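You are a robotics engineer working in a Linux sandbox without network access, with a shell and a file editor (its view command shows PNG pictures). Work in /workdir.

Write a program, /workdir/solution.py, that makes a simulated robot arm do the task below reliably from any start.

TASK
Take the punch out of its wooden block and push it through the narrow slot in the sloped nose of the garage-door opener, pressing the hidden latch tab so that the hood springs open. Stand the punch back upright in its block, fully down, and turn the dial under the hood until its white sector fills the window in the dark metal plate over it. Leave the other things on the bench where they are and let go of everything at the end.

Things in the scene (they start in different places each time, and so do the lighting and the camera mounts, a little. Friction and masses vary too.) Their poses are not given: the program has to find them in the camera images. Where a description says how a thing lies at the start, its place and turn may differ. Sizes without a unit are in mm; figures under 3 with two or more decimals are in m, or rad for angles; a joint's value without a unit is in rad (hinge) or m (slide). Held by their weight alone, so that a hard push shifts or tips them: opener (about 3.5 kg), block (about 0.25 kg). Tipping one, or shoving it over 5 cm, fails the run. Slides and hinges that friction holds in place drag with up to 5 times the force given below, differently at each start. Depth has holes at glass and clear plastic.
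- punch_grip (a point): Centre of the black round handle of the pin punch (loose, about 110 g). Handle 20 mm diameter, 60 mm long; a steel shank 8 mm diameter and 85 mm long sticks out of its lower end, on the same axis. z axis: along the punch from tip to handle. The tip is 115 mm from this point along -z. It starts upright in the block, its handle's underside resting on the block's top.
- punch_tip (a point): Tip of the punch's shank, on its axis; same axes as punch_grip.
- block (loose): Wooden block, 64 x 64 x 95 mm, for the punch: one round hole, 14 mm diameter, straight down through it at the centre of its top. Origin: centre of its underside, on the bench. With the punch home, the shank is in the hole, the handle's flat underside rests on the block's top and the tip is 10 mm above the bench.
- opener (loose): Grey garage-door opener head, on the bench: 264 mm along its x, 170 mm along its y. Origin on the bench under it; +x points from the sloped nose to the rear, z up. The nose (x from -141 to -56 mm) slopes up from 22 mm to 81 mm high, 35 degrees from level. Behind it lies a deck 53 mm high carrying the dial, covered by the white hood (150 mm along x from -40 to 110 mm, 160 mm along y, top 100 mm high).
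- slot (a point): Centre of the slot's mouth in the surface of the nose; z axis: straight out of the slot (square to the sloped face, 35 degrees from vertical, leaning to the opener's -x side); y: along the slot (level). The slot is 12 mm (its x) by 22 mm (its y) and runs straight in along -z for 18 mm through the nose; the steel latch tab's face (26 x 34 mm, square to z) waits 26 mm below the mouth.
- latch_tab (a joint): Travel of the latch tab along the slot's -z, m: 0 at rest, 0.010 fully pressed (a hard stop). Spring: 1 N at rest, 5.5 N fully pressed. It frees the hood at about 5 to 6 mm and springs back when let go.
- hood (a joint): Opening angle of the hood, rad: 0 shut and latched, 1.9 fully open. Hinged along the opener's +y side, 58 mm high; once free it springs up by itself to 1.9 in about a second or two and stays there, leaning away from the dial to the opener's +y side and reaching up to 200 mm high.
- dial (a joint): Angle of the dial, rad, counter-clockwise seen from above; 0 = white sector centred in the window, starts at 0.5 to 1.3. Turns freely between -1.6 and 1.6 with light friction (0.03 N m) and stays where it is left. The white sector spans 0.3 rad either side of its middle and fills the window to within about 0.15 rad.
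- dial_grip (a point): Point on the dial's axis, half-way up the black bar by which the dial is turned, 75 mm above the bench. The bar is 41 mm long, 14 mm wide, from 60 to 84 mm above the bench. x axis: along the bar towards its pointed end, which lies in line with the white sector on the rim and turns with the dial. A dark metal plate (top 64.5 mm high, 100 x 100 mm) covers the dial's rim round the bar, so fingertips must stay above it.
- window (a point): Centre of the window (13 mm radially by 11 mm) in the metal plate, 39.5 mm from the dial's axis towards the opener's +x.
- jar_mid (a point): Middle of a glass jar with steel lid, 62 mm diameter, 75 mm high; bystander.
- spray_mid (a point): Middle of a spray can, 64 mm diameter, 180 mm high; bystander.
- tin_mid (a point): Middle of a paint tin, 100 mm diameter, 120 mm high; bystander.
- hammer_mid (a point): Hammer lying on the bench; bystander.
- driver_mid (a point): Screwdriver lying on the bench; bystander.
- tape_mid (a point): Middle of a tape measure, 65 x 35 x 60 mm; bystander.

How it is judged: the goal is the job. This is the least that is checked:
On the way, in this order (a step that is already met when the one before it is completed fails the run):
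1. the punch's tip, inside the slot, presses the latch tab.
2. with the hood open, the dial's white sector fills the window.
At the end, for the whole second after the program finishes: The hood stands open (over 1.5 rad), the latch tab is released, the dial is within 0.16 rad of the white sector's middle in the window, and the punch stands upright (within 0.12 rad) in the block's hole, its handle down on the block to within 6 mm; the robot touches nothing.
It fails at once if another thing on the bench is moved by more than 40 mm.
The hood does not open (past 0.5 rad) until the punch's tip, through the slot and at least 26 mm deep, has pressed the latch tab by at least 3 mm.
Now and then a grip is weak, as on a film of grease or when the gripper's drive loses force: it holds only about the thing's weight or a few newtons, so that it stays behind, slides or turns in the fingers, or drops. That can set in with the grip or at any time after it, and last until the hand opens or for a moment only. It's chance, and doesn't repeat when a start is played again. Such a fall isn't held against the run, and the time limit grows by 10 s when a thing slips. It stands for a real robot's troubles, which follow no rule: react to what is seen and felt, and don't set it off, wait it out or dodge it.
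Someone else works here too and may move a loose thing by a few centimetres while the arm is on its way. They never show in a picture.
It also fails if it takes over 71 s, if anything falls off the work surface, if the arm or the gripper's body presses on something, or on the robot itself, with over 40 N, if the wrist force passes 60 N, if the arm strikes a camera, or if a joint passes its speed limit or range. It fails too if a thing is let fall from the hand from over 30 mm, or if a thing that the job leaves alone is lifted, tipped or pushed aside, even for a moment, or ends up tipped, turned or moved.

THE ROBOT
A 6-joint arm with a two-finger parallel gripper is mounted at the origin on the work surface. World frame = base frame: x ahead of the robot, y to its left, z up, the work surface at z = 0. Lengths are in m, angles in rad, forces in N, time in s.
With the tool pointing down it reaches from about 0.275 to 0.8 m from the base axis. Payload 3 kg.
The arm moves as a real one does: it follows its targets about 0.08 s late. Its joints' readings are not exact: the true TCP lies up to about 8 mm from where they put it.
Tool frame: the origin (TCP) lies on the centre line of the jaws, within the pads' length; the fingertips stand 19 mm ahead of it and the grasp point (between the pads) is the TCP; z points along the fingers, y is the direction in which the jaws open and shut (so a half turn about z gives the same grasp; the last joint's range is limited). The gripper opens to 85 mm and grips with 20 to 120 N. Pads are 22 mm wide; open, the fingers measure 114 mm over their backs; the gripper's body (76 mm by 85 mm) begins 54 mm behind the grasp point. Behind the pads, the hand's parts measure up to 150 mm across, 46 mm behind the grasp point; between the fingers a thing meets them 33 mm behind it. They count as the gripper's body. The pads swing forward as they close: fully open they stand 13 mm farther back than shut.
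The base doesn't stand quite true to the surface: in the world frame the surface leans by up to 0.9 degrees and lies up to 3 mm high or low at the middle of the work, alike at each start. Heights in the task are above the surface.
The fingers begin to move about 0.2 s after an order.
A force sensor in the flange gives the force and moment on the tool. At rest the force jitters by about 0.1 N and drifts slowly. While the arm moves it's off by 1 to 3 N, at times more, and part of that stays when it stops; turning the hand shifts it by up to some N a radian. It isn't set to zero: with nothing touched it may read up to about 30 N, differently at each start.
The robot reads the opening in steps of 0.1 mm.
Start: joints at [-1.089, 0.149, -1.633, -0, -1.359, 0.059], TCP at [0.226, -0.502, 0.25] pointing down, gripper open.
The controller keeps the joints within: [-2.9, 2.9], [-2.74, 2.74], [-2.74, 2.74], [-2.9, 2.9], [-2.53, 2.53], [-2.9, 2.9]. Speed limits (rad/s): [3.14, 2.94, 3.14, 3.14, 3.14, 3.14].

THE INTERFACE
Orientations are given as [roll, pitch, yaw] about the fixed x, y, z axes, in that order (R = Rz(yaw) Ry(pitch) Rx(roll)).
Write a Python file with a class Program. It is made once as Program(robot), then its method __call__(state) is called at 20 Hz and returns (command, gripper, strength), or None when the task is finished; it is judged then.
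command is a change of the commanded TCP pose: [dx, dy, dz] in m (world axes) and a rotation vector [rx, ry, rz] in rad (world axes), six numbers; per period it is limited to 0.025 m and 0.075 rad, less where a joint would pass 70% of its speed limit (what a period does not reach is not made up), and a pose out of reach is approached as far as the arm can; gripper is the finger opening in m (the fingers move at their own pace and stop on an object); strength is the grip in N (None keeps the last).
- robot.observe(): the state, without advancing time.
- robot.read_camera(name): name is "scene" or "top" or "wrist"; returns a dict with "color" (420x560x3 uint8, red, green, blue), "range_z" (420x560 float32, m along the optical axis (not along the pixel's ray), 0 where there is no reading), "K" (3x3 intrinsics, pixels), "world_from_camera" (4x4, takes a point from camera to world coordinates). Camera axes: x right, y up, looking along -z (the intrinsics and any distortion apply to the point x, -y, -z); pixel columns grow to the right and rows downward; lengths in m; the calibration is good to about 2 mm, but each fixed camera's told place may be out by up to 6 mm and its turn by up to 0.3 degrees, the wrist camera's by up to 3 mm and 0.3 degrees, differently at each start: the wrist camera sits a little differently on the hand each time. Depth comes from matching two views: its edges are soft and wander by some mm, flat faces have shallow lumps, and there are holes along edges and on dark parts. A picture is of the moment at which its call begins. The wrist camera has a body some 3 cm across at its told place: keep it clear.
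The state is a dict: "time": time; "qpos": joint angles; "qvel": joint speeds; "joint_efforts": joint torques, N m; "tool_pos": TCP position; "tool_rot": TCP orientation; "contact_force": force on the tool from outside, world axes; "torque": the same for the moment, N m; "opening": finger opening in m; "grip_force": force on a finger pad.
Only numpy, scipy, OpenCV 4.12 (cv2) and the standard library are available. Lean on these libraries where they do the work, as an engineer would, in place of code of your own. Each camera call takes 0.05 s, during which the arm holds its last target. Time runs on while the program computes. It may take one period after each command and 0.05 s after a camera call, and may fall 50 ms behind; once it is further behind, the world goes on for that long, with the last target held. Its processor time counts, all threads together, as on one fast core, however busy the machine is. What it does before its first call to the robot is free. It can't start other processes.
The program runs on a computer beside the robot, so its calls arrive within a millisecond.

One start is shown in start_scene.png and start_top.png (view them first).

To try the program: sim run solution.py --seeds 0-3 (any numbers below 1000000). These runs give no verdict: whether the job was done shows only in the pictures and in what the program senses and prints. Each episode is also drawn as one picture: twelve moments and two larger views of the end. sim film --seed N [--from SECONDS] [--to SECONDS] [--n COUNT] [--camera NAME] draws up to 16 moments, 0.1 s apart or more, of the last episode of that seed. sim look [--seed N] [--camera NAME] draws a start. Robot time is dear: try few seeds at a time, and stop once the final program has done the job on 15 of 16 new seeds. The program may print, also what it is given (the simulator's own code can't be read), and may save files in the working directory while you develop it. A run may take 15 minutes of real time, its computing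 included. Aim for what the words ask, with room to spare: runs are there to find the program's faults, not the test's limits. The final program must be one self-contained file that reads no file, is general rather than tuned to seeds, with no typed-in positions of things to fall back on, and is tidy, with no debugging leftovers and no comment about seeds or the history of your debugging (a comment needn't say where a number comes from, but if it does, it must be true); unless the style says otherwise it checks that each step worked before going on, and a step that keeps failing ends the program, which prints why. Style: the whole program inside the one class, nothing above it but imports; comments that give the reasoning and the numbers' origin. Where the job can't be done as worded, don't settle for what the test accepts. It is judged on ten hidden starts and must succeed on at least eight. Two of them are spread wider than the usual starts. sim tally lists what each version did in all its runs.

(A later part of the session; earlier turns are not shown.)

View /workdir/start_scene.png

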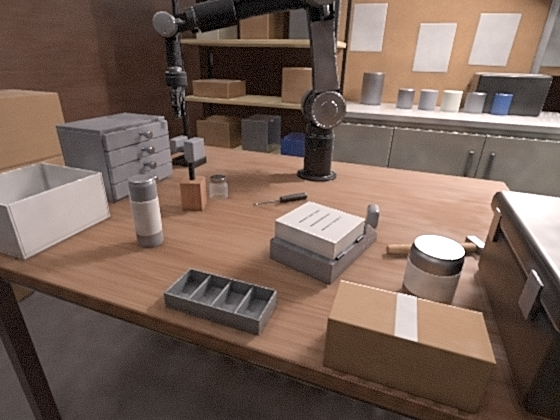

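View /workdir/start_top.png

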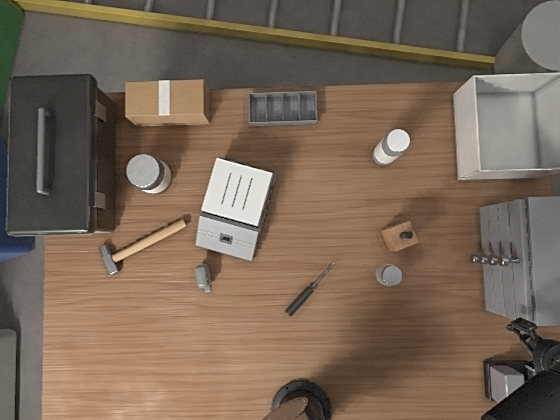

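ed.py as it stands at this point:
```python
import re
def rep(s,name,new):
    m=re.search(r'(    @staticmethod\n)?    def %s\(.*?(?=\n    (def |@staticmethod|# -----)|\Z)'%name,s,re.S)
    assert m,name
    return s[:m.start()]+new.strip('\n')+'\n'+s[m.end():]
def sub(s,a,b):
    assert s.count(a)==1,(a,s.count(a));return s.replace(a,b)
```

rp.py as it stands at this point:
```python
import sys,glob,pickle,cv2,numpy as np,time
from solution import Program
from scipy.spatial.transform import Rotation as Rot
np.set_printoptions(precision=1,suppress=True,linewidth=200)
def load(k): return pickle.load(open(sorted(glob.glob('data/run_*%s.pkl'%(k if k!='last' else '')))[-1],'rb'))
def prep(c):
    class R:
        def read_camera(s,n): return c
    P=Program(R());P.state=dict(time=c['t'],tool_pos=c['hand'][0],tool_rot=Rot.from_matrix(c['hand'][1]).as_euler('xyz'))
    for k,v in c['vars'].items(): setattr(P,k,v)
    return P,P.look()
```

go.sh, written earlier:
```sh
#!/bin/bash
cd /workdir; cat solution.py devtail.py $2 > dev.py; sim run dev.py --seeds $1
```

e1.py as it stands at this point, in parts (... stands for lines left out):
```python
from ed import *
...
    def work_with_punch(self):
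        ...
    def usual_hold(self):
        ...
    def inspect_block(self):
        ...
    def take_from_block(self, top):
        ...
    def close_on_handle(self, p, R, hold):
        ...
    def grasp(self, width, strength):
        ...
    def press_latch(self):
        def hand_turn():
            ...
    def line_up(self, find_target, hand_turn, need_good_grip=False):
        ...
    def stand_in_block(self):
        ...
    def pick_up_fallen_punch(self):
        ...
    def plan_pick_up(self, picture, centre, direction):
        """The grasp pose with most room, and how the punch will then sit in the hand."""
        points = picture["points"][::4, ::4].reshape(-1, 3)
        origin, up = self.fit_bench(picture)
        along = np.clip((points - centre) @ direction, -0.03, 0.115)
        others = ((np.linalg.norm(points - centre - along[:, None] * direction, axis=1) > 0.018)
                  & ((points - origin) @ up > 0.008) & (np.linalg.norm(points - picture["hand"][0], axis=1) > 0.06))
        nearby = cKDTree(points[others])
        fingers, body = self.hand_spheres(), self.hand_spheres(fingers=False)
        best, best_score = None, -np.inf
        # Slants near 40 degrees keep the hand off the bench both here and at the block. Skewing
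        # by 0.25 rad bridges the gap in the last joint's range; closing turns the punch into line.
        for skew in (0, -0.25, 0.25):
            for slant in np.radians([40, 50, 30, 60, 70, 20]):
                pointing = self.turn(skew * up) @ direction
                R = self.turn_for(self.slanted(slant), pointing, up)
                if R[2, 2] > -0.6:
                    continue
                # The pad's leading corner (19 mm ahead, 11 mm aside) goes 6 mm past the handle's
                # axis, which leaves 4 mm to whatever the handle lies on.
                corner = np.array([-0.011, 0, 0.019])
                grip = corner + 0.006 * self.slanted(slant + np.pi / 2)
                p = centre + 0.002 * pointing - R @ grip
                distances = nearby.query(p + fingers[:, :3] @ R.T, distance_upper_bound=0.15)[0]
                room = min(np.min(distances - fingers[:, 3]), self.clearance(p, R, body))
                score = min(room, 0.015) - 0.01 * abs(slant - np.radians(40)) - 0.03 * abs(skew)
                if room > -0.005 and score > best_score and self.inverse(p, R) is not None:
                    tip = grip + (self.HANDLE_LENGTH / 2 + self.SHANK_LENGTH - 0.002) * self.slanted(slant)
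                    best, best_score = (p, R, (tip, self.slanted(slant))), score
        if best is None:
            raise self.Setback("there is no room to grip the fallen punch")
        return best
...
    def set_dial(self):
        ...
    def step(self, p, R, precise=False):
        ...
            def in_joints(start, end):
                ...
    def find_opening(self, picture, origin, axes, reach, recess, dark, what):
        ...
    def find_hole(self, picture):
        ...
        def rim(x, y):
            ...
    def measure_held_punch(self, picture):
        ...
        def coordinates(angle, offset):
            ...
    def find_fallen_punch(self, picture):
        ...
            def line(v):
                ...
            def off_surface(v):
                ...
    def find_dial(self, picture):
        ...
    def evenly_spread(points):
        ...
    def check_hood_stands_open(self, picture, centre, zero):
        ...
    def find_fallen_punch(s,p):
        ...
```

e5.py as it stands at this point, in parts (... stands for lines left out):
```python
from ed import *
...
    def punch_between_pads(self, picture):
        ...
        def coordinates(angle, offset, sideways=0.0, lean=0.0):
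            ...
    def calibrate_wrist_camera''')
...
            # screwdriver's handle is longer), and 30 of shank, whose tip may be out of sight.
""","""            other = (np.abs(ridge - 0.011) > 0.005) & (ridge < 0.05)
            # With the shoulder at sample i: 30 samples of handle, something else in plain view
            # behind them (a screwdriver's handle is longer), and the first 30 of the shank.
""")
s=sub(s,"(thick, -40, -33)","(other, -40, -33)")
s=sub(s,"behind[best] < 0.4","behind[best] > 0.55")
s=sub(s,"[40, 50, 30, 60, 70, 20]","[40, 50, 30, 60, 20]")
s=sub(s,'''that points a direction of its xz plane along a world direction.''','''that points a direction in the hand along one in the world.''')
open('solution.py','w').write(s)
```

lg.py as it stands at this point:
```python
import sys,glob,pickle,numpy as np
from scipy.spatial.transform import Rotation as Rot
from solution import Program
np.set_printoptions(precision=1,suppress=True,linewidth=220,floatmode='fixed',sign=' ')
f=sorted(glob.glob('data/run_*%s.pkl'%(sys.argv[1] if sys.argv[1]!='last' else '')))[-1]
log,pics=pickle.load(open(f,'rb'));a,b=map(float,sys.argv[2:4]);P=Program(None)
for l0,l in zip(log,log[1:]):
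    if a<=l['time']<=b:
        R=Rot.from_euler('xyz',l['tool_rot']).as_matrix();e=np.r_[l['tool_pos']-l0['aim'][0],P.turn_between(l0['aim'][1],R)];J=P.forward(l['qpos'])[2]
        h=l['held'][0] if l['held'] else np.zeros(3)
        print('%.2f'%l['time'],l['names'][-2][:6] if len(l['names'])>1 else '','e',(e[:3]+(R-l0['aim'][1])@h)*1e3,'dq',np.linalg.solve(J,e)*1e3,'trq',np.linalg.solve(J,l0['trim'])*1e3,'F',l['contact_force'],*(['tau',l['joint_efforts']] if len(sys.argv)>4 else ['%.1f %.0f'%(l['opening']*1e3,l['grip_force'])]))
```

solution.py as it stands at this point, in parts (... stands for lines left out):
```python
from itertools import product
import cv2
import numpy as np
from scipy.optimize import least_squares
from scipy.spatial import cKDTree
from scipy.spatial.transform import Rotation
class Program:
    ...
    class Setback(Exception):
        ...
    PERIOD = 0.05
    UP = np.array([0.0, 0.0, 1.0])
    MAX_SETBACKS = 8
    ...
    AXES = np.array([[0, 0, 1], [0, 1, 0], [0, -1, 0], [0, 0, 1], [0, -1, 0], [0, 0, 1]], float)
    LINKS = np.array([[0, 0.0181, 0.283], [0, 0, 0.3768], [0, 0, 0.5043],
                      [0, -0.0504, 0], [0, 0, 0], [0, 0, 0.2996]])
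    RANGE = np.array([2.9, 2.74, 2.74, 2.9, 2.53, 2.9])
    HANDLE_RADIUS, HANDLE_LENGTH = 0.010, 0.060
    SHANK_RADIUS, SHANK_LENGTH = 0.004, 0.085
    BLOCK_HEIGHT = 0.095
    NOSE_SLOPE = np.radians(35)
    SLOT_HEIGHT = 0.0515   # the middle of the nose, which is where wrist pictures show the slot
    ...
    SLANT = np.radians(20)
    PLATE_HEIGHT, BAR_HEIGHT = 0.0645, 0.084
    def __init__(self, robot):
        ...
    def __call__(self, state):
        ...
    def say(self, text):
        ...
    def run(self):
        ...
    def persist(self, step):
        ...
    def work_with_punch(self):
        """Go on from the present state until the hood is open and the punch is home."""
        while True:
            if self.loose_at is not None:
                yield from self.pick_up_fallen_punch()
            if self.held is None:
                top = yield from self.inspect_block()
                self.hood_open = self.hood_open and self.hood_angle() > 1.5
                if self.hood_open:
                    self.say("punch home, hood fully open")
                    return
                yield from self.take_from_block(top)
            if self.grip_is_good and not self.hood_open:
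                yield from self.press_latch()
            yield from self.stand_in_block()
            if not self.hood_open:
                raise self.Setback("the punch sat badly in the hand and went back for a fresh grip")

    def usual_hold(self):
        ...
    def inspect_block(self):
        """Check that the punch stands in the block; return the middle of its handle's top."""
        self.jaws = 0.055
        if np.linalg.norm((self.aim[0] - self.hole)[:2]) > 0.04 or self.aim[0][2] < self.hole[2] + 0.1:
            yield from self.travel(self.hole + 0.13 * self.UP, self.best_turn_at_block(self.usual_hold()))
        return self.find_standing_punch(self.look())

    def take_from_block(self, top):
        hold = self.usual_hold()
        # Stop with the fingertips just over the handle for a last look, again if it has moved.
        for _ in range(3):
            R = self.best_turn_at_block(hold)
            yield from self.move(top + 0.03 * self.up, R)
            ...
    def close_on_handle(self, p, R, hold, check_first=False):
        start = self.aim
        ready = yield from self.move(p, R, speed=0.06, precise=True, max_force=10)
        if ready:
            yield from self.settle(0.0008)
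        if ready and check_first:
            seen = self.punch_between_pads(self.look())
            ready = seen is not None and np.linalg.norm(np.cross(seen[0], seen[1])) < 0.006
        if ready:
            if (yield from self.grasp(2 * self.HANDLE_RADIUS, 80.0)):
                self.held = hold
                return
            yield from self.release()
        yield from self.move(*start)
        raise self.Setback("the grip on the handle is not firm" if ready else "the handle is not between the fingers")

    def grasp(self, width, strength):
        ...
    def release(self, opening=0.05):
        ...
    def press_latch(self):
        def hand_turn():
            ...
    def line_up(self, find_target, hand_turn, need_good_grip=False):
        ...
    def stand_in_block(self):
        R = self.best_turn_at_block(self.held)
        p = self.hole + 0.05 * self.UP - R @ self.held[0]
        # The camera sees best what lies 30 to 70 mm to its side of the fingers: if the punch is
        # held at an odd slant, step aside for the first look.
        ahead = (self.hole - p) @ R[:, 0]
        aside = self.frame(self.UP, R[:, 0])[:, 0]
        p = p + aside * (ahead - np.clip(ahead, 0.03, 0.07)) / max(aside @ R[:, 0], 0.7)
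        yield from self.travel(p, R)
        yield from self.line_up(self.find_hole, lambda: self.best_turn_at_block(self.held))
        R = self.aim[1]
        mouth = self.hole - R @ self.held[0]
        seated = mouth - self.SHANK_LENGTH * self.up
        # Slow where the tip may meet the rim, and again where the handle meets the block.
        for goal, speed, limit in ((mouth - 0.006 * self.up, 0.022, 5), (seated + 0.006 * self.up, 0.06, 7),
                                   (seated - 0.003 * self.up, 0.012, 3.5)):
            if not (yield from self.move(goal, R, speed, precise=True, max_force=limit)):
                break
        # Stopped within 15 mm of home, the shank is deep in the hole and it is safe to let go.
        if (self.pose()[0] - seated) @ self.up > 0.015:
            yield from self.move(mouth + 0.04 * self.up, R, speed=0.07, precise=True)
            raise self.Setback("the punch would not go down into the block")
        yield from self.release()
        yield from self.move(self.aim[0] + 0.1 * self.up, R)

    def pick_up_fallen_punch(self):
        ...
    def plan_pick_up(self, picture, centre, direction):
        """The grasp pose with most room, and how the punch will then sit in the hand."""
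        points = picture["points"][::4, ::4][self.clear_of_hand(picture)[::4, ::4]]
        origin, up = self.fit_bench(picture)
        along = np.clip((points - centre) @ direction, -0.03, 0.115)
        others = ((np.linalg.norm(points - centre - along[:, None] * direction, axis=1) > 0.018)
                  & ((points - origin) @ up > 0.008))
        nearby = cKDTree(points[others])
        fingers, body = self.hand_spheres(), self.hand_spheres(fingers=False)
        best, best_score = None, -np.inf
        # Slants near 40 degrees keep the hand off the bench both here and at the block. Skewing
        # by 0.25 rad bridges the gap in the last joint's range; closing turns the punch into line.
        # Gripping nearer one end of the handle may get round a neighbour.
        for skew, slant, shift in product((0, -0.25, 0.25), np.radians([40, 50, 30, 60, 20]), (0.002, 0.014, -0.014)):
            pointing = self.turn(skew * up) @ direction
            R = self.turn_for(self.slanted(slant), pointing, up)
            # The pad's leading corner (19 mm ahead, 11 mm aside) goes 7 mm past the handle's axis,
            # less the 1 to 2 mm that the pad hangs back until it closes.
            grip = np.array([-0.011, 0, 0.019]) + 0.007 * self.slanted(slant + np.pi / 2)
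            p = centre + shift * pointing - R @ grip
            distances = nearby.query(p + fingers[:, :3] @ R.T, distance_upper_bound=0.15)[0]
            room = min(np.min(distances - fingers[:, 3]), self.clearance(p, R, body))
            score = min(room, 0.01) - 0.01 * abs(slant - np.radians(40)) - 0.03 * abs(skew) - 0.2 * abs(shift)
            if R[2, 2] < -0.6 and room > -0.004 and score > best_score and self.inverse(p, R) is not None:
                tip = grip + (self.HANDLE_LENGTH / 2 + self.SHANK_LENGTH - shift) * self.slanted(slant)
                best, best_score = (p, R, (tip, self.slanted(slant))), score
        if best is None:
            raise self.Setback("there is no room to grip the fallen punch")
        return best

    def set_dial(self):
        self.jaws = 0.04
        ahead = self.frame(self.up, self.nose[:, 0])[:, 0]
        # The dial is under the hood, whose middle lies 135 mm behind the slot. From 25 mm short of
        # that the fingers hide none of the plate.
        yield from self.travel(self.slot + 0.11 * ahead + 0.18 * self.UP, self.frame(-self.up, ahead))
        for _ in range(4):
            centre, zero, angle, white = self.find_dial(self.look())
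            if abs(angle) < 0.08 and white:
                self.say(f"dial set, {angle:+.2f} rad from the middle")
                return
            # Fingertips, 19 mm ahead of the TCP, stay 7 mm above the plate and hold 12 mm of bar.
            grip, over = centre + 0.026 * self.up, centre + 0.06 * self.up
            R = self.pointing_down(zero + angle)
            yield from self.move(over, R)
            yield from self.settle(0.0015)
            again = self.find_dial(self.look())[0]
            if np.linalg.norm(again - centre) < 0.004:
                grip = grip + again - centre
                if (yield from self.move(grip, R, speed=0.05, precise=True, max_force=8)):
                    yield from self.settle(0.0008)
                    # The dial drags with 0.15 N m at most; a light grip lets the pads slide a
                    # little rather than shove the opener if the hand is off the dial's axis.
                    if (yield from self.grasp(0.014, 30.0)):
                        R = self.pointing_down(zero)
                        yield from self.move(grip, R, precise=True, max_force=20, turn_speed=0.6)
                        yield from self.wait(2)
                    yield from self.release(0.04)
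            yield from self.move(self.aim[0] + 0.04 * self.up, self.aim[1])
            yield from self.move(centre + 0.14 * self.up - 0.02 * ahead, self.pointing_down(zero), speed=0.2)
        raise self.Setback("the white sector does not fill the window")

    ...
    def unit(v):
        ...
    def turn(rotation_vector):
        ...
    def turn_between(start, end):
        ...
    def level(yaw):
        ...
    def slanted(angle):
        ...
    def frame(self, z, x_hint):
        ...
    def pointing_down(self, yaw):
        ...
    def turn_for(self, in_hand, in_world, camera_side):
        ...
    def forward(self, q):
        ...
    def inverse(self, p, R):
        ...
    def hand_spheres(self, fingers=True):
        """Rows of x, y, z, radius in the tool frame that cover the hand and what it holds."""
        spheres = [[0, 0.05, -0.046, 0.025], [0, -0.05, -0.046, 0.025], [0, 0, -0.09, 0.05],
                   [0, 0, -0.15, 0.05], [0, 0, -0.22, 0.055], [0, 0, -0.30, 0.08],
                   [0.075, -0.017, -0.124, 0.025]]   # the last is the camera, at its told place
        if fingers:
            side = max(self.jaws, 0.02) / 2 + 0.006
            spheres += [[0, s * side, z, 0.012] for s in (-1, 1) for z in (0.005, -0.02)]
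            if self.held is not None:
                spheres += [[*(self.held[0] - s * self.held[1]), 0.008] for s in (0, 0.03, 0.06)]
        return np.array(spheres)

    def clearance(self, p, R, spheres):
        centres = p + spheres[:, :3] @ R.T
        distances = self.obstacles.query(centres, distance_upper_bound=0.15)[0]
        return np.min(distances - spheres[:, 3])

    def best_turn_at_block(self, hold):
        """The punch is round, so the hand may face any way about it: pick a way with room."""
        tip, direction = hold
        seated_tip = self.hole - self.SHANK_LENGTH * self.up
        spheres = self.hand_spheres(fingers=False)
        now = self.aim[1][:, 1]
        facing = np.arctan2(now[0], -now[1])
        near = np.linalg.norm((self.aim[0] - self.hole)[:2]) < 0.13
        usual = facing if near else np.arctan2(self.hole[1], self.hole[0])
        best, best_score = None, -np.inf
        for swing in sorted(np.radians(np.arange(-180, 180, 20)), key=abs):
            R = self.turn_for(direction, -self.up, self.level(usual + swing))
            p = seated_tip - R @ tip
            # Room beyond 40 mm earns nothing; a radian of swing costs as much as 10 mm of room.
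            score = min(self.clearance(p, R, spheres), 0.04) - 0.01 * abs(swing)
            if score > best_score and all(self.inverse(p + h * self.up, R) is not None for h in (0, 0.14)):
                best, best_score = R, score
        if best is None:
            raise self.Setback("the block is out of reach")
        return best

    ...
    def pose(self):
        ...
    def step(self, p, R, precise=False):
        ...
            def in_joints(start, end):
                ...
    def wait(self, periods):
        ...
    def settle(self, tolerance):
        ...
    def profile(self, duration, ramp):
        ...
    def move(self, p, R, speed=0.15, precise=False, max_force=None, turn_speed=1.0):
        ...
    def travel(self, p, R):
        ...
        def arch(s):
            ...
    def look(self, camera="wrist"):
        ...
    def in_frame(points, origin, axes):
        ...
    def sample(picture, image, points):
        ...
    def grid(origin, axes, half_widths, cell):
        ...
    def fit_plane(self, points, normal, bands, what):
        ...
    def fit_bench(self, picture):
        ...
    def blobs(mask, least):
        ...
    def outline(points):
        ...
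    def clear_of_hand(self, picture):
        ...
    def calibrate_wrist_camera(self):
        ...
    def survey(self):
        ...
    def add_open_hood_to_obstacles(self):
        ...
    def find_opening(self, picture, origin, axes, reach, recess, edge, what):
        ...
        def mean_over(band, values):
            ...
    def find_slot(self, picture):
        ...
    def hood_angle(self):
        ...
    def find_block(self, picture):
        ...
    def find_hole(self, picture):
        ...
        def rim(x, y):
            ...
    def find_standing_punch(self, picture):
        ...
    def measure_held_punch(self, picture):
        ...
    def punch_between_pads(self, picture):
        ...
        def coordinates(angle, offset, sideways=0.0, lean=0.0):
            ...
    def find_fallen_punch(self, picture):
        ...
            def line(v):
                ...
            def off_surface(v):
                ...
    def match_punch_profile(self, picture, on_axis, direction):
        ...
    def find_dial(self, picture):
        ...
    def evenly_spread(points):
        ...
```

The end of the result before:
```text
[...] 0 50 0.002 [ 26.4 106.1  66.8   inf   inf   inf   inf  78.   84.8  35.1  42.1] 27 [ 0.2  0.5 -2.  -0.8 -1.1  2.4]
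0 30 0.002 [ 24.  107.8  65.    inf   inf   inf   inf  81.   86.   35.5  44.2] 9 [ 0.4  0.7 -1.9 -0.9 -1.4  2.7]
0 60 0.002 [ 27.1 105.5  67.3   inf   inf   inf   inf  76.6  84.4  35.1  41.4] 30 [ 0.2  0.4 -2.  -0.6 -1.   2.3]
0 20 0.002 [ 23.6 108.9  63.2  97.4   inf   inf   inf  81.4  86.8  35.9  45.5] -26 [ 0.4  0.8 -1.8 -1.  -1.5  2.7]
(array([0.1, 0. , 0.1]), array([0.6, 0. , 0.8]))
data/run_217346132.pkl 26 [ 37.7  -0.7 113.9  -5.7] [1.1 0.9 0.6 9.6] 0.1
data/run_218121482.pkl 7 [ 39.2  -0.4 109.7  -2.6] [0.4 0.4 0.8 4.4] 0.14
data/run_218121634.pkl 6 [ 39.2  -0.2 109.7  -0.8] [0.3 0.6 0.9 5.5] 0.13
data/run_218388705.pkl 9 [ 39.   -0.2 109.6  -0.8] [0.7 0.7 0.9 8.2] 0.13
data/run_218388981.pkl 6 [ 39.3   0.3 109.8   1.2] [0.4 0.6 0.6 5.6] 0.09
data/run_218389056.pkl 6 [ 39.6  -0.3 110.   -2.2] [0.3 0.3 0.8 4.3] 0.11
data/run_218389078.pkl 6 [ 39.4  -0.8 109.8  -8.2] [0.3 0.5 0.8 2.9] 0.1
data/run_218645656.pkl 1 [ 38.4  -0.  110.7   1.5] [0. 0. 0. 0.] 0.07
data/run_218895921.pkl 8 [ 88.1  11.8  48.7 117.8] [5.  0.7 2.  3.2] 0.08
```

```bash
cd /workdir; cat > f2.py <<'E'
def _fault(s,r,names):
    if not hasattr(s,'mode'): s.mode=int(abs(s.camera_shift[0])*1e4+.5)
    if s.mode==29: trig,td='press_latch' in names and 'travel' in names,.3
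    elif s.mode==18: trig,td='stand_in_block' in names and 'travel' in names,.9
    else: trig,td='press_latch' in names and names[-2]=='move' and 'line_up' not in names,2.7
    if trig and not hasattr(s,'t0'): s.t0=s.state['time']
    if hasattr(s,'t0') and td<s.state['time']-s.t0<td+(.25 if s.mode in(29,18) else 2.5): return r[0],0.026,r[2]
    return r
Program.FAULT=_fault
E
./go.sh 3-5 f2.py
```

```text
seed 3: ran (24.88 s, 0.08 s of it while the program computed)
  peaks (forces smoothed over 0.04 s; joint_speed as a share of its limit): {'wrist_N': 10.37, 'joint_speed': 0.39}; upsets: ['opener was moved 25 mm at 8.3 s']
  printed:
      2.0 s     #2 top [ 572.5 -317.1  165.6] rel [-0.1  0.6 59.6]
      2.6 s     #3 top [ 572.7 -316.7  165.5] rel [ 0.8  0.5 59.6]
      4.2 s     #4 between [ 39.5  -0.9 110.6]
      7.1 s     #5 held [ 39.2  -1.  110.3] 20.0
      7.1 s  punch taken
      9.1 s     #6 held [ 39.1  -0.8 110.2] 20.0
      9.1 s     slot [441.7  49.5  57.2] rel [ 11.6 -28.2  45.8]
     10.7 s     #7 held [ 39.1  -0.8 110.3] 20.0
     10.7 s     slot [441.3  50.2  56.8] rel [ 0.5 -1.1 20. ]
     14.0 s     hood 1.95
     15.8 s     hood 1.94
     15.8 s  hood open
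     15.8 s  the punch has shifted in the fingers
     15.8 s  setback: the punch cannot be made out in the hand
     16.2 s  setback: the punch slipped out of the fingers
     17.8 s     #11 fallen (array([369. ,  51.5, 105.1]), array([ 81. ,  -3.3, -58.5]))
     18.9 s     #12 fallen (array([370.1,  52.4, 103.7]), array([ 82.2,  -8.1, -56.3]))
     23.4 s     #13 held [ 63.   -4.6 100.6] 38.6
     23.4 s  punch picked up
     23.4 s  setback: a pose is out of reach
     23.4 s  setback: a pose is out of reach
     23.4 s  setback: a pose is out of reach
     23.4 s  setback: a pose is out of reach
     23.4 s  setback: a pose is out of reach
     23.4 s  giving up: a pose is out of reach
    id 219171344 maxcpu 0.362 shift [-1.4 -0.6  0. ]
seed 4: stopped at 22.10 s: the arm or the gripper's body pressed on something with over 40 N (gripper body on jar_c2) (22.1 s)
  peaks (forces smoothed over 0.04 s; joint_speed as a share of its limit): {'wrist_N': 39.56, 'joint_speed': 0.42}
  printed:
      1.9 s     #2 top [ 571.1 -361.1  162.9] rel [ 0.8  0.4 59.5]
      2.6 s     #3 top [ 570.9 -360.4  162.8] rel [ 0.9  1.2 59.5]
      4.2 s     #4 between [ 40.2   1.7 115.4]
      7.1 s     #5 held [ 39.1  -0.3 110.5] 19.9
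      7.1 s  punch taken
      9.2 s     #6 held [ 39.1  -0.2 110.6] 19.9
      9.2 s     slot [533.1  39.6  54.7] rel [-1.8 -3.6 55.9]
     10.4 s     #7 held [ 39.1  -0.5 110.6] 19.9
     10.4 s     slot [533.5  39.7  54.8] rel [-0.4 -0.1 19.9]
     13.7 s     hood 1.97
     15.4 s     hood 1.98
     15.4 s  hood open
     15.4 s     #10 held [ 38.7  -0.6 109.9] 19.9
     16.9 s  setback: the punch slipped out of the fingers
     18.6 s     #11 fallen (array([ 515.5, -298. ,   16.5]), array([80.8, 58.9, -1.8]))
     20.5 s     #12 fallen (array([ 516.8, -300.6,   15.8]), array([77.8, 62.8, -0.6]))
seed 5: ran (57.9 s)
  peaks (forces smoothed over 0.04 s; joint_speed as a share of its limit): {'wrist_N': 21.1, 'joint_speed': 0.43}
  printed:
      1.5 s     #2 top [ 404.1 -342.6  161.3] rel [ 0.2  0.6 59.5]
      2.2 s     #3 top [ 404.8 -342.6  161.4] rel [ 0.6  1.  59.6]
      3.8 s     #4 between [ 38.2   0.9 110.9]
      6.7 s     #5 held [ 39.1   0.3 110.4] 20.1
      6.7 s  punch taken
      7.6 s  setback: the punch slipped out of the fingers
      9.2 s     #6 fallen (array([489. , -93.9,  14.3]), array([-11.1, -99.3,   3.7]))
     11.7 s     #7 fallen (array([489.1, -93.3,  13.6]), array([-10.6, -99.4,   1.4]))
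     15.1 s     #8 held [ 65.7  -0.1 100.6] 39.4
     15.1 s  punch picked up
     17.9 s     #9 held [ 65.6  -0.  100.3] 39.4
     17.9 s     hole [ 404.5 -343.9  102.2] rel [ 27.1 -21.7  51. ]
     19.5 s     #10 held [ 65.7  -0.2 100.4] 39.4
     19.5 s     hole [ 404.3 -344.   102.1] rel [ 0.5  0.3 20.2]
     24.6 s  setback: the punch sat badly in the hand and went back for a fresh grip
     24.6 s     #11 top [ 404.5 -344.6  161.5] rel [ 1.3 -0.7 59.3]
     25.8 s     #12 top [ 404.8 -344.3  161.4] rel [ 0.7 -0.3 59.7]
     27.3 s     #13 between [ 38.3  -0.7 110.8]
     30.2 s     #14 held [ 39.1   0.1 110.2] 20.1
     30.2 s  punch taken
     32.6 s     #15 held [ 38.8  -0.1 109.9] 20.0
     32.6 s     slot [520.8 208.   54.2] rel [-1.6  2.  56.3]
     33.8 s     #16 held [ 39.    0.  110.4] 20.0
     33.8 s     slot [521.1 208.1  54.2] rel [-0.1 -0.6 19.5]
     37.1 s     hood 1.99
     38.9 s     hood 1.99
     38.9 s  hood open
     38.9 s     #19 held [ 38.8   0.1 110.1] 20.1
     41.3 s     #20 held [ 39.1   0.4 110.1] 20.1
     41.3 s     hole [ 404.3 -343.4  101.8] rel [ 0.3 -0.8 50.7]
     42.4 s     #21 held [ 39.2   0.3 110.4] 20.1
     42.4 s     hole [ 404.6 -343.4  101.8] rel [-0.2  0.1 20. ]
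     47.5 s     #22 top [ 406.  -344.3  161.4] rel [ 2.  -0.3 59.6]
     47.5 s     hood 2.00
     47.5 s  punch home, hood fully open
     50.0 s     #24 dial [651.6 190.8  68.9] zero -0.152 ang 0.729 False
     51.4 s     #25 dial [651.5 190.1  68.9] zero -0.150 ang 0.757 False
     56.5 s     #26 dial [652.9 189.1  68.9] zero -0.143 ang -0.013 True
     56.5 s  dial set, -0.01 rad from the middle
     56.5 s  done
    id 219171341 maxcpu 0.239 shift [-2.9 -1.3  0. ]
seed 3 drawn, picture: /workdir/pics/film_22_3.png
seed 4 drawn, picture: /workdir/pics/film_22_4.png
seed 5 drawn, picture: /workdir/pics/film_22_5.png
3 run
```

```bash
cd /workdir; sim film --seed 4 --from 18.5 --to 22.1 --n 6 --camera wrist
```

View /workdir/pics/film_22_4.png

```text
picture: /workdir/pics/part_1_4.png
```

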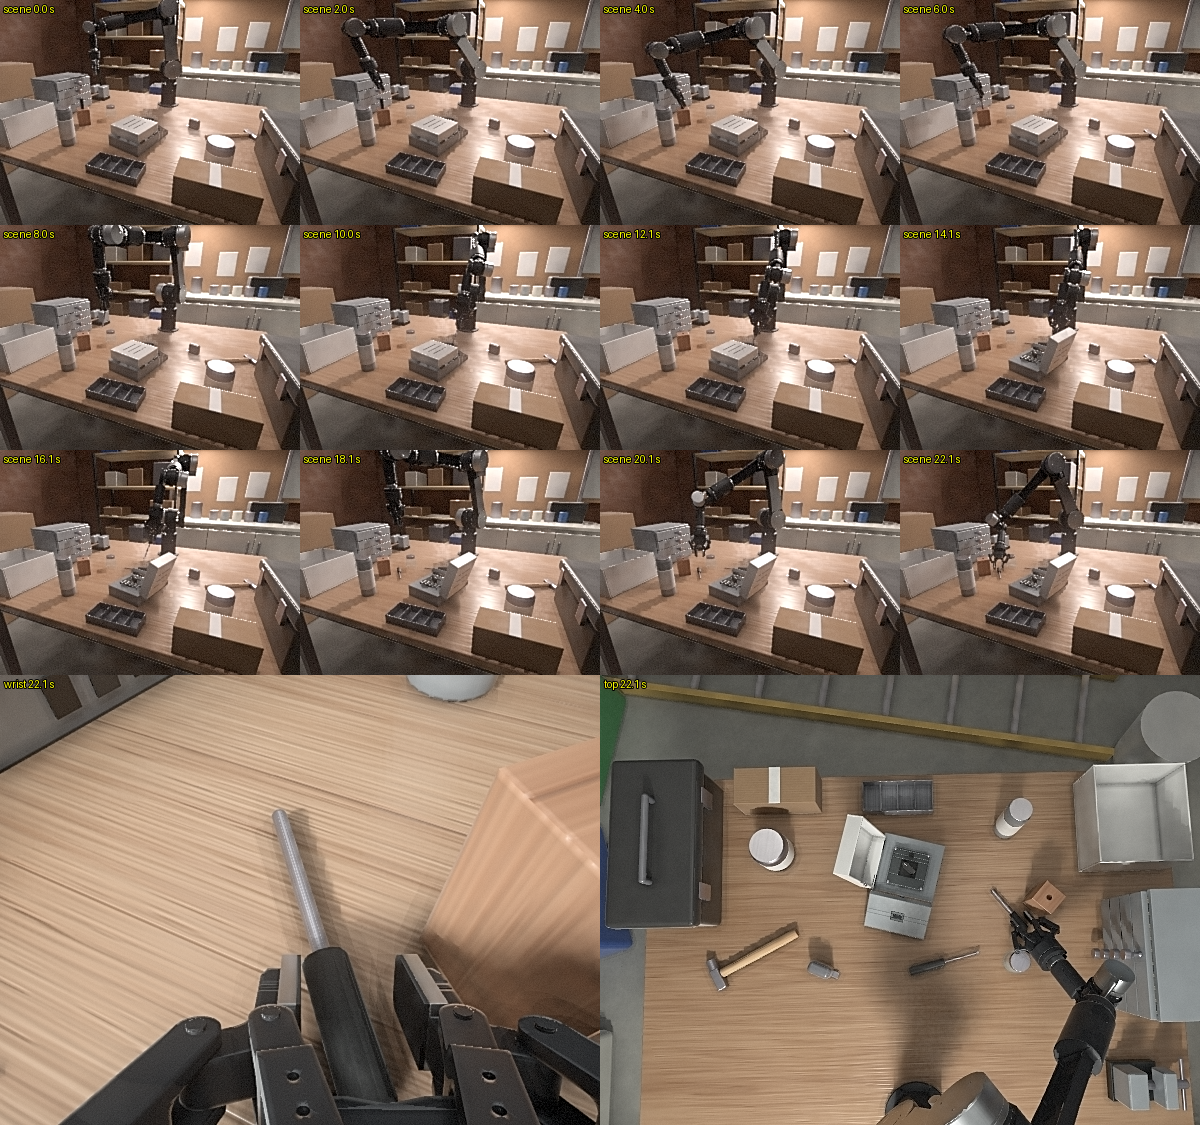

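```bash
cd /workdir; cat > e6.py <<'E'
from ed import *
s=open('solution.py').read()
s=sub(s,"""[0, -0.05, -0.046, 0.025], [0, 0, -0.09, 0.05],
                   [0, 0, -0.15, 0.05],""","""[0, -0.05, -0.046, 0.025],
                   [0, 0.02, -0.075, 0.042], [0, -0.02, -0.075, 0.042], [0, 0, -0.11, 0.05],
                   [0, 0, -0.16, 0.05],""")
s=sub(s,"""            room = min(np.min(distances - fingers[:, 3]), self.clearance(p, R, body))
""","""            # The survey sees behind the hand, where this picture cannot, but may be 8 mm out.
            room = min(np.min(distances - fingers[:, 3]), self.clearance(p, R, body) - 0.008)
""")
s=sub(s,"min(room, 0.01) - 0.01 * abs","min(room, 0.015) - 0.01 * abs")
s=sub(s,"room > -0.004","room > 0")
s=sub(s,"[40, 50, 30, 60, 20]","[40, 50, 30, 60, 70, 20]")
s=sub(s,"self.move(p, R, speed=0.06, precise=True, max_force=10)","self.move(p, R, speed=0.045, precise=True, max_force=7)")
s=sub(s,"self.move(grip, R, speed=0.05, precise=True, max_force=8)","self.move(grip, R, speed=0.04, precise=True, max_force=7)")
a=s.index("        p = self.hole + 0.05 * self.UP - R @ self.held[0]");b=s.index("        yield from self.line_up(self.find_hole")
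s=s[:a]+"        yield from self.travel(self.view_of_hole(R, self.held[0]), R)\n"+s[b:]
s=sub(s,"    def best_turn_at_block",'''    def view_of_hole(self, R, tip):
        """Where to stop for the first look at the hole, with the tip 50 mm above it."""
        p = self.hole + 0.05 * self.UP - R @ tip
        # The camera sees best what lies 30 to 80 mm to its side of the fingers: if the punch is
        # held at an odd slant, step aside.
        ahead = (self.hole - p) @ R[:, 0]
        aside = self.frame(self.UP, R[:, 0])[:, 0]
        return p + aside * (ahead - np.clip(ahead, 0.03, 0.08)) / max(aside @ R[:, 0], 0.7)

    def best_turn_at_block''')
s=sub(s,"""            score = min(self.clearance(p, R, spheres), 0.04) - 0.01 * abs(swing)
            if score > best_score and all(self.inverse(p + h * self.up, R) is not None for h in (0, 0.14)):""","""            places = (p, p + 0.14 * self.up, self.view_of_hole(R, tip))
            score = min(*(self.clearance(place, R, spheres) for place in places), 0.04) - 0.01 * abs(swing)
            if score > best_score and all(self.inverse(place, R) is not None for place in places):""")
s=sub(s,'''                raise self.Setback("the punch sat badly in the hand and went back for a fresh grip")''','''                raise self.Setback("the punch went back into the block for a fresh grip")''')
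open('solution.py','w').write(s)
E
python3 e6.py; cat > f3.py <<'E'
def _fault(s,r,names):
    if not hasattr(s,'mode'): s.mode=int(abs(s.camera_shift[0])*1e4+.5)
    if s.mode==29:
        if 'press_latch' in names and not hasattr(s,'t1'): s.t0=1
        if hasattr(s,'t0') and r[1]>0: s.t1=1
        return (r[0],0.0196,20) if hasattr(s,'t0') and not hasattr(s,'t1') else r
    elif s.mode==18: trig,td='stand_in_block' in names and 'travel' in names,.9
    else: trig,td='press_latch' in names and names[-2]=='move' and 'line_up' not in names,2.7
    if trig and not hasattr(s,'t0'): s.t0=s.state['time']
    if hasattr(s,'t0') and td<s.state['time']-s.t0<td+(.25 if s.mode in(29,18) else 2.5): return r[0],0.026,r[2]
    return r
Program.FAULT=_fault
E
./go.sh 3-5 f3.py
```

```text
seed 3: ran (43.05 s)
  peaks (forces smoothed over 0.04 s; joint_speed as a share of its limit): {'wrist_N': 15.05, 'joint_speed': 0.43}; upsets: ['opener was moved 25 mm at 8.4 s']
  printed:
      2.0 s     #2 top [ 572.5 -317.1  165.6] rel [-0.1  0.6 59.6]
      2.6 s     #3 top [ 572.7 -316.7  165.5] rel [ 0.8  0.5 59.6]
      4.3 s     #4 between [ 38.6   2.  110. ]
      7.2 s     #5 held [ 39.3  -0.5 110.5] 20.0
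      7.2 s  punch taken
      9.2 s     #6 held [ 38.9  -1.1 109.9] 19.9
      9.2 s     slot [440.8  49.4  56.6] rel [ 12.6 -27.7  46.4]
     10.9 s     #7 held [ 39.   -1.  109.7] 20.0
     10.9 s     slot [441.3  50.   56.8] rel [-0.1 -1.  20.2]
     14.2 s     hood 1.94
     16.0 s     hood 1.94
     16.0 s  hood open
     16.0 s  the punch has shifted in the fingers
     16.0 s  setback: the punch cannot be made out in the hand
     16.6 s  setback: the punch slipped out of the fingers
     18.1 s     #11 fallen (array([383.4, 106.7,  95. ]), array([ 67.3, -56.3, -48. ]))
     19.9 s     #12 fallen (array([382.9, 108.3,  93.9]), array([ 67.1, -57.1, -47.3]))
     23.2 s     #13 held [ 59.3   1.7 103.7] 36.3
     23.2 s  punch picked up
     25.9 s     #14 held [ 59.2   1.4 102.9] 36.5
     25.9 s     hole [ 571.6 -319.   106. ] rel [ 5.8 -9.  52.5]
     27.0 s     #15 held [ 59.5   1.6 103.2] 36.5
     27.0 s     hole [ 571.6 -319.   105.8] rel [-0.2 -0.2 20.2]
     32.1 s     #16 top [ 572.2 -320.   165.2] rel [ 0.5 -1.8 59.4]
     32.1 s     hood 1.96
     32.1 s  punch home, hood fully open
     34.2 s     #18 dial [573.4  56.4  71.8] zero 0.030 ang 1.092 False
     36.0 s     #19 dial [574.5  55.7  71.5] zero 0.039 ang 1.108 False
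     41.7 s     #20 dial [574.6  54.7  71.7] zero 0.029 ang 0.017 True
     41.7 s  dial set, +0.02 rad from the middle
     41.7 s  done
    id 219546621 maxcpu 0.294 shift [-1.4 -0.6  0. ]
seed 4: ran (29.57 s, 0.12 s of it while the program computed)
  peaks (forces smoothed over 0.04 s; joint_speed as a share of its limit): {'wrist_N': 9.67, 'joint_speed': 0.37}
  printed:
      1.9 s     #2 top [ 571.1 -361.1  162.9] rel [ 0.8  0.4 59.5]
      2.6 s     #3 top [ 570.9 -360.4  162.8] rel [ 0.9  1.2 59.5]
      4.3 s     #4 between [ 40.    0.6 112.5]
      7.2 s     #5 held [ 39.2  -0.3 110.2] 20.0
      7.2 s  punch taken
      9.3 s     #6 held [ 39.1  -0.3 110.2] 20.0
      9.3 s     slot [533.1  39.6  54.7] rel [-2.  -3.2 56. ]
     10.5 s     #7 held [ 39.2  -0.2 109.9] 20.1
     10.5 s     slot [533.5  39.7  54.8] rel [-0.3 -0.5 20.3]
     13.8 s     hood 1.98
     15.6 s     hood 1.97
     15.6 s  hood open
     15.6 s     #10 held [ 38.9  -0.5 109.7] 20.0
     17.1 s  setback: the punch slipped out of the fingers
     18.8 s     #11 fallen (array([ 450.7, -348.8,   16.3]), array([-63.9, -76.9,   0.6]))
     18.8 s  setback: there is no room to grip the fallen punch
     20.7 s     #12 fallen (array([ 451.4, -351.2,   16.9]), array([-63.6, -77.1,   1.2]))
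     20.7 s  setback: there is no room to grip the fallen punch
     22.2 s     #13 fallen (array([ 452.5, -350.2,   16.5]), array([-62.6, -78. ,   0.2]))
     22.2 s  setback: there is no room to grip the fallen punch
     23.7 s     #14 fallen (array([ 451. , -351.9,   16.6]), array([-64.2, -76.7,   0.1]))
     23.7 s  setback: there is no room to grip the fallen punch
     25.2 s     #15 fallen (array([ 452.3, -350.9,   16.6]), array([-62.1, -78.4,   0.8]))
     25.2 s  setback: there is no room to grip the fallen punch
     26.7 s     #16 fallen (array([ 451.8, -351. ,   16.5]), array([-64.2, -76.7,   0.7]))
     26.7 s  setback: there is no room to grip the fallen punch
     28.2 s     #17 fallen (array([ 451.1, -351.8,   16.6]), array([-62.8, -77.8,   0.3]))
     28.2 s  giving up: there is no room to grip the fallen punch
    id 219546622 maxcpu 0.264 shift [-1.8 -0.5  0. ]
seed 5: ran (34.4 s)
  peaks (forces smoothed over 0.04 s; joint_speed as a share of its limit): {'wrist_N': 17.2, 'joint_speed': 0.32}
  printed:
      1.5 s     #2 top [ 404.1 -342.6  161.3] rel [ 0.2  0.6 59.5]
      2.2 s     #3 top [ 404.8 -342.6  161.4] rel [ 0.6  1.  59.6]
      3.9 s     #4 between [ 37.4   0.6 110.8]
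      6.8 s     #5 held [ 39.    0.3 110. ] 20.1
      6.8 s  punch taken
      9.2 s     #6 held [ 38.8   0.1 109.7] 20.0
      9.2 s     slot [520.7 207.8  54.1] rel [-1.7  2.6 56.4]
     10.3 s     #7 held [ 38.8   0.1 109.6] 20.1
     10.3 s     slot [521.  208.2  54.2] rel [-0.1 -0.8 20. ]
     13.7 s     hood 1.99
     15.4 s     hood 2.00
     15.4 s  hood open
     15.4 s     #10 held [ 38.5   0.1 109.6] 20.0
     17.9 s     #11 held [ 38.9   0.4 109.9] 20.1
     17.9 s     hole [ 404.4 -343.4  101.7] rel [ 0.4 -0.5 50.5]
     18.9 s     #12 held [ 38.9  -0.  109.8] 20.0
     18.9 s     hole [ 404.5 -343.4  101.8] rel [-0.1  0.  20. ]
     24.1 s     #13 top [ 405.4 -344.8  161.4] rel [ 1.1 -0.6 59.6]
     24.1 s     hood 1.99
     24.1 s  punch home, hood fully open
     26.6 s     #15 dial [652.1 190.4  68.9] zero -0.147 ang 0.736 False
     27.9 s     #16 dial [651.9 190.3  68.9] zero -0.147 ang 0.752 False
     33.0 s     #17 dial [652.2 189.7  68.9] zero -0.140 ang -0.006 True
     33.0 s  dial set, -0.01 rad from the middle
     33.0 s  done
    id 219546621 maxcpu 0.272 shift [-2.9 -1.3  0. ]
seed 3 drawn, picture: /workdir/pics/film_25_3.png
seed 4 drawn, picture: /workdir/pics/film_25_4.png
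seed 5 drawn, picture: /workdir/pics/film_25_5.png
3 run
```

```bash
cd /workdir; ./go.sh 10-17 > o1.txt; grep -vE "^ +[0-9.]+ s     |drawn" o1.txt; grep -E " slot \[| hole \[" o1.txt | grep -E " (19|20|21)\.[0-9 ]\]"
```

```text
seed 10: ran (33.1 s, 0.05 s of it while the program computed)
  peaks (forces smoothed over 0.04 s; joint_speed as a share of its limit): {'wrist_N': 14.2, 'joint_speed': 0.35}
  printed:
      7.3 s  punch taken
     15.4 s  hood open
     23.6 s  punch home, hood fully open
     31.7 s  dial set, +0.05 rad from the middle
     31.7 s  done
    id 219690148 maxcpu 0.306 shift [0.9 1.2 0. ]
seed 11: ran (32.76 s, 0.06 s of it while the program computed)
  peaks (forces smoothed over 0.04 s; joint_speed as a share of its limit): {'wrist_N': 19.95, 'joint_speed': 0.28}
  printed:
      7.2 s  punch taken
     15.3 s  hood open
     23.5 s  punch home, hood fully open
     31.4 s  dial set, +0.05 rad from the middle
     31.4 s  done
    id 219690280 maxcpu 0.281 shift [ 1.6 -1.5  0. ]
seed 12: ran (37.05 s)
  peaks (forces smoothed over 0.04 s; joint_speed as a share of its limit): {'wrist_N': 15.59, 'joint_speed': 0.32}
  printed:
      7.9 s  punch taken
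     17.1 s  hood open
     25.9 s  punch home, hood fully open
     35.7 s  dial set, -0.00 rad from the middle
     35.7 s  done
    id 219690148 maxcpu 0.305 shift [-2.  -0.4  0. ]
seed 13: ran (33.6 s)
  peaks (forces smoothed over 0.04 s; joint_speed as a share of its limit): {'wrist_N': 18.6, 'joint_speed': 0.31}; upsets: ['opener was moved 32 mm at 8.3 s']
  printed:
      7.2 s  punch taken
     15.9 s  hood open
     24.1 s  punch home, hood fully open
     32.2 s  dial set, +0.02 rad from the middle
     32.2 s  done
    id 219690226 maxcpu 0.286 shift [-1.  -1.9  0. ]
seed 14: ran (31.95 s)
  peaks (forces smoothed over 0.04 s; joint_speed as a share of its limit): {'wrist_N': 15.01, 'joint_speed': 0.36}
  printed:
      7.0 s  punch taken
     14.8 s  hood open
     22.7 s  punch home, hood fully open
     30.6 s  dial set, +0.02 rad from the middle
     30.6 s  done
    id 219795180 maxcpu 0.297 shift [ 0.1 -1.2  0. ]
seed 15: ran (36.25 s)
  peaks (forces smoothed over 0.04 s; joint_speed as a share of its limit): {'wrist_N': 15.77, 'joint_speed': 0.44}
  printed:
      8.2 s  punch taken
     17.4 s  hood open
     26.2 s  punch home, hood fully open
     34.9 s  dial set, +0.02 rad from the middle
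     34.9 s  done
    id 219796205 maxcpu 0.286 shift [-1.1  2.   0. ]
seed 16: ran (35.05 s)
  peaks (forces smoothed over 0.04 s; joint_speed as a share of its limit): {'wrist_N': 21.73, 'joint_speed': 0.31}; upsets: ['opener was moved 20 mm at 8.3 s']
  printed:
      7.2 s  punch taken
     16.1 s  hood open
     24.1 s  punch home, hood fully open
     33.7 s  dial set, -0.00 rad from the middle
     33.7 s  done
    id 219803756 maxcpu 0.261 shift [ 1.  -0.1  0. ]
seed 17: ran (37.9 s)
  peaks (forces smoothed over 0.04 s; joint_speed as a share of its limit): {'wrist_N': 18.71, 'joint_speed': 0.3}
  printed:
      5.3 s  setback: the punch slipped out of the fingers
     11.5 s  punch taken
     19.6 s  hood open
     27.8 s  punch home, hood fully open
     36.5 s  dial set, +0.06 rad from the middle
     36.5 s  done
    id 219805943 maxcpu 0.278 shift [-2.6  0.1  0. ]
8 run
     10.4 s     slot [533.3  68.3  54.3] rel [-0.3 -0.3 20. ]
     18.6 s     hole [ 571.5 -268.1  101.7] rel [-0.1  0.4 20.3]
     10.2 s     slot [505.5 122.7  54.2] rel [ 0.  -0.7 19.4]
     18.2 s     hole [ 505.5 -189.3  100.7] rel [-0.8 -0.8 20. ]
     12.1 s     slot [452.5 230.9  56.6] rel [ 0.  -0.2 20.3]
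     20.8 s     hole [ 674.2 -160.5  105.7] rel [-0.2 -0.3 19.7]
     10.8 s     slot [482.8  86.7  57. ] rel [-0.8 -0.4 20.5]
     18.9 s     hole [ 517.  -227.2  103.9] rel [ 0.2 -0.  20.8]
      9.7 s     slot [489.9 -90.5  57.9] rel [-0.5 -0.3 19.7]
     17.5 s     hole [ 472.7 -319.5  104.3] rel [-0.3 -0.3 20.1]
     12.3 s     slot [476.2  57.1  55.3] rel [ 0.5 -0.5 20. ]
     21.1 s     hole [ 392.4 -412.1  103.4] rel [-0.1 -0.6 19.9]
     11.1 s     slot [453.8 164.5  55.2] rel [ 0.1 -0.6 19.5]
     18.9 s     hole [ 445.1 -157.5  101.5] rel [-0.2 -0.9 20.3]
     14.6 s     slot [516.4  44.6  57.3] rel [-0.3 -1.  19.7]
     22.6 s     hole [ 294.8 -326.1  102.9] rel [ 0.3  0.  20. ]
```

```bash
cd /workdir; python3 lg.py 805943 4.4 5.4 | sed 's/dq.*F/F/'; cat > an7.py <<'E'
from rp import *
from itertools import groupby
ims=[]
for f in sorted(glob.glob('data/run_*'))[-int(sys.argv[1]):]:
    log,pics=pickle.load(open(f,'rb'));o=[];z=None
    for k,g in groupby(log,key=lambda l:[n for n in l['names'] if n in('take_from_block','press_latch','stand_in_block','set_dial')]):
        g=list(g);F=np.array([l['contact_force'] for l in g]);d=np.linalg.norm(F-np.median(F,0),axis=1);i=d.argmax()
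        if k:o.append(f"{k[0][:5]} {d[i]:.0f}@{g[i]['time']:.1f}{(F[i]-np.median(F,0)).round()}")
    print(f[-10:],*o)
    P,p=prep(pics[-1])
    try:r=P.find_dial(p)
    except Exception: continue
    a=P.sample(p,p['color'],P.grid(r[0]+P.level(r[1])*.0395,P.frame(P.up,P.level(r[1])),(.012,.015),.00015));b=P.sample(p,p['color'],P.grid(r[0]+.0195*P.up,P.frame(P.up,P.level(r[1])),(.028,.015),.00015))
    im=np.vstack([b,a])[::-1,::-1,::-1].copy();im[::6,100]=(0,0,255);cv2.putText(im,'%.3f'%r[2],(5,500),0,.7,(0,255,255));ims.append(im)
cv2.imwrite('a.png',np.hstack(ims))
E
python3 an7.py 7
```

View /workdir/a.png

```text
4.40 move e [ 0.2  0.3 -0.3] F [ 10.8   1.3  11.0] 18.3 78
4.45 move e [ 0.1  0.3 -0.6] F [ 10.8   1.4   0.2] 18.3 78
4.50 move e [-0.2 -0.1 -1.1] F [ 9.8  0.9 -3.6] 18.6 60
4.55 move e [-0.3 -0.2 -2.3] F [10.2  1.2 -3.8] 19.7 11
4.60 move e [-0.6  0.1 -4.1] F [10.0  1.1 -3.7] 19.8 6
4.65 move e [-1.6  0.9 -5.1] F [ 9.6  1.9 -4.9] 19.8 6
4.70 move e [-1.6  0.9 -5.4] F [ 9.7  1.4 -4.6] 19.8 6
4.75 move e [-1.0  0.3 -5.6] F [ 9.8  1.8 -4.4] 19.8 5
4.80 move e [-0.9  0.1 -5.6] F [ 9.9  1.1 -4.3] 19.8 5
4.85 move e [-0.9  0.0 -5.1] F [10.9  1.6 -3.8] 19.8 4
4.90 move e [-0.7 -0.1 -4.5] F [11.2  2.1 -3.3] 19.8 4
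4.95 move e [-0.5 -0.4 -4.0] F [10.1  2.4 -3.3] 19.8 4
5.00 move e [-0.3 -0.7 -3.8] F [ 9.7  2.0 -3.7] 19.7 5
5.05 move e [-0.2 -0.7 -3.9] F [10.2  1.2 -4.0] 19.6 6
5.10 move e [ 0.0 -0.4 -4.0] F [ 9.7  1.7 -3.4] 19.6 6
5.15 move e [ 0.3  0.2 -4.1] F [ 9.3  1.2 -3.7] 19.4 6
5.20 move e [ 0.3  0.2 -4.1] F [ 9.3  0.8 -3.9] 19.3 6
5.25 move e [ 0.4  0.1 -4.0] F [10.3  1.1 -3.9] 18.8 5
5.30 move e [ 0.5 -0.1 -3.9] F [10.0  1.7 -3.9] 12.7 0
5.35 travel e [ 0.3 -0.1 -3.8] F [ 9.9  1.7 -2.9] 4.6 0
5.40 travel e [-0.1 -0.0  3.1] F [ 9.9  1.9 -1.1] 0.2 0
690148.pkl take_ 10@5.8[ 1. -0. 10.] press 4@15.3[-3.  1.  3.] stand 9@24.7[1. 1. 9.] set_d 15@32.0[-9.  7. 10.]
690226.pkl take_ 12@5.0[ 1.  0. 12.] press 5@14.1[-2. -0.  4.] stand 17@22.6[ 2. -3. 17.] set_d 18@29.6[-6. 13. 12.]
690280.pkl take_ 13@5.1[-0. -3. 12.] press 5@13.2[-3.  1.  4.] stand 22@22.0[ 4. -0. 21.] set_d 14@29.9[-1.  4. 14.]
795180.pkl take_ 10@4.8[-0. -1. 10.] press 4@13.1[-2.  0.  4.] stand 16@21.5[ 3. -1. 15.] set_d 15@28.2[-4. 12.  9.]
796205.pkl take_ 10@5.9[ 0.  1. 10.] press 5@15.8[-3.  0.  4.] stand 17@24.9[-0.  3. 16.] set_d 14@32.0[-6.  9. 10.]
803756.pkl take_ 13@5.0[ 1.  0. 13.] press 5@14.1[-3.  1.  4.] stand 23@22.8[-2.  1. 23.] set_d 20@29.9[-13.   2.  15.]
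805943.pkl take_ 14@4.3[ 1. -0. 14.] take_ 15@9.3[ 0.  0. 15.] press 5@17.9[-2.  0.  4.] stand 19@26.6[ 3. -1. 19.] set_d 16@33.6[-8.  8. 11.]
```

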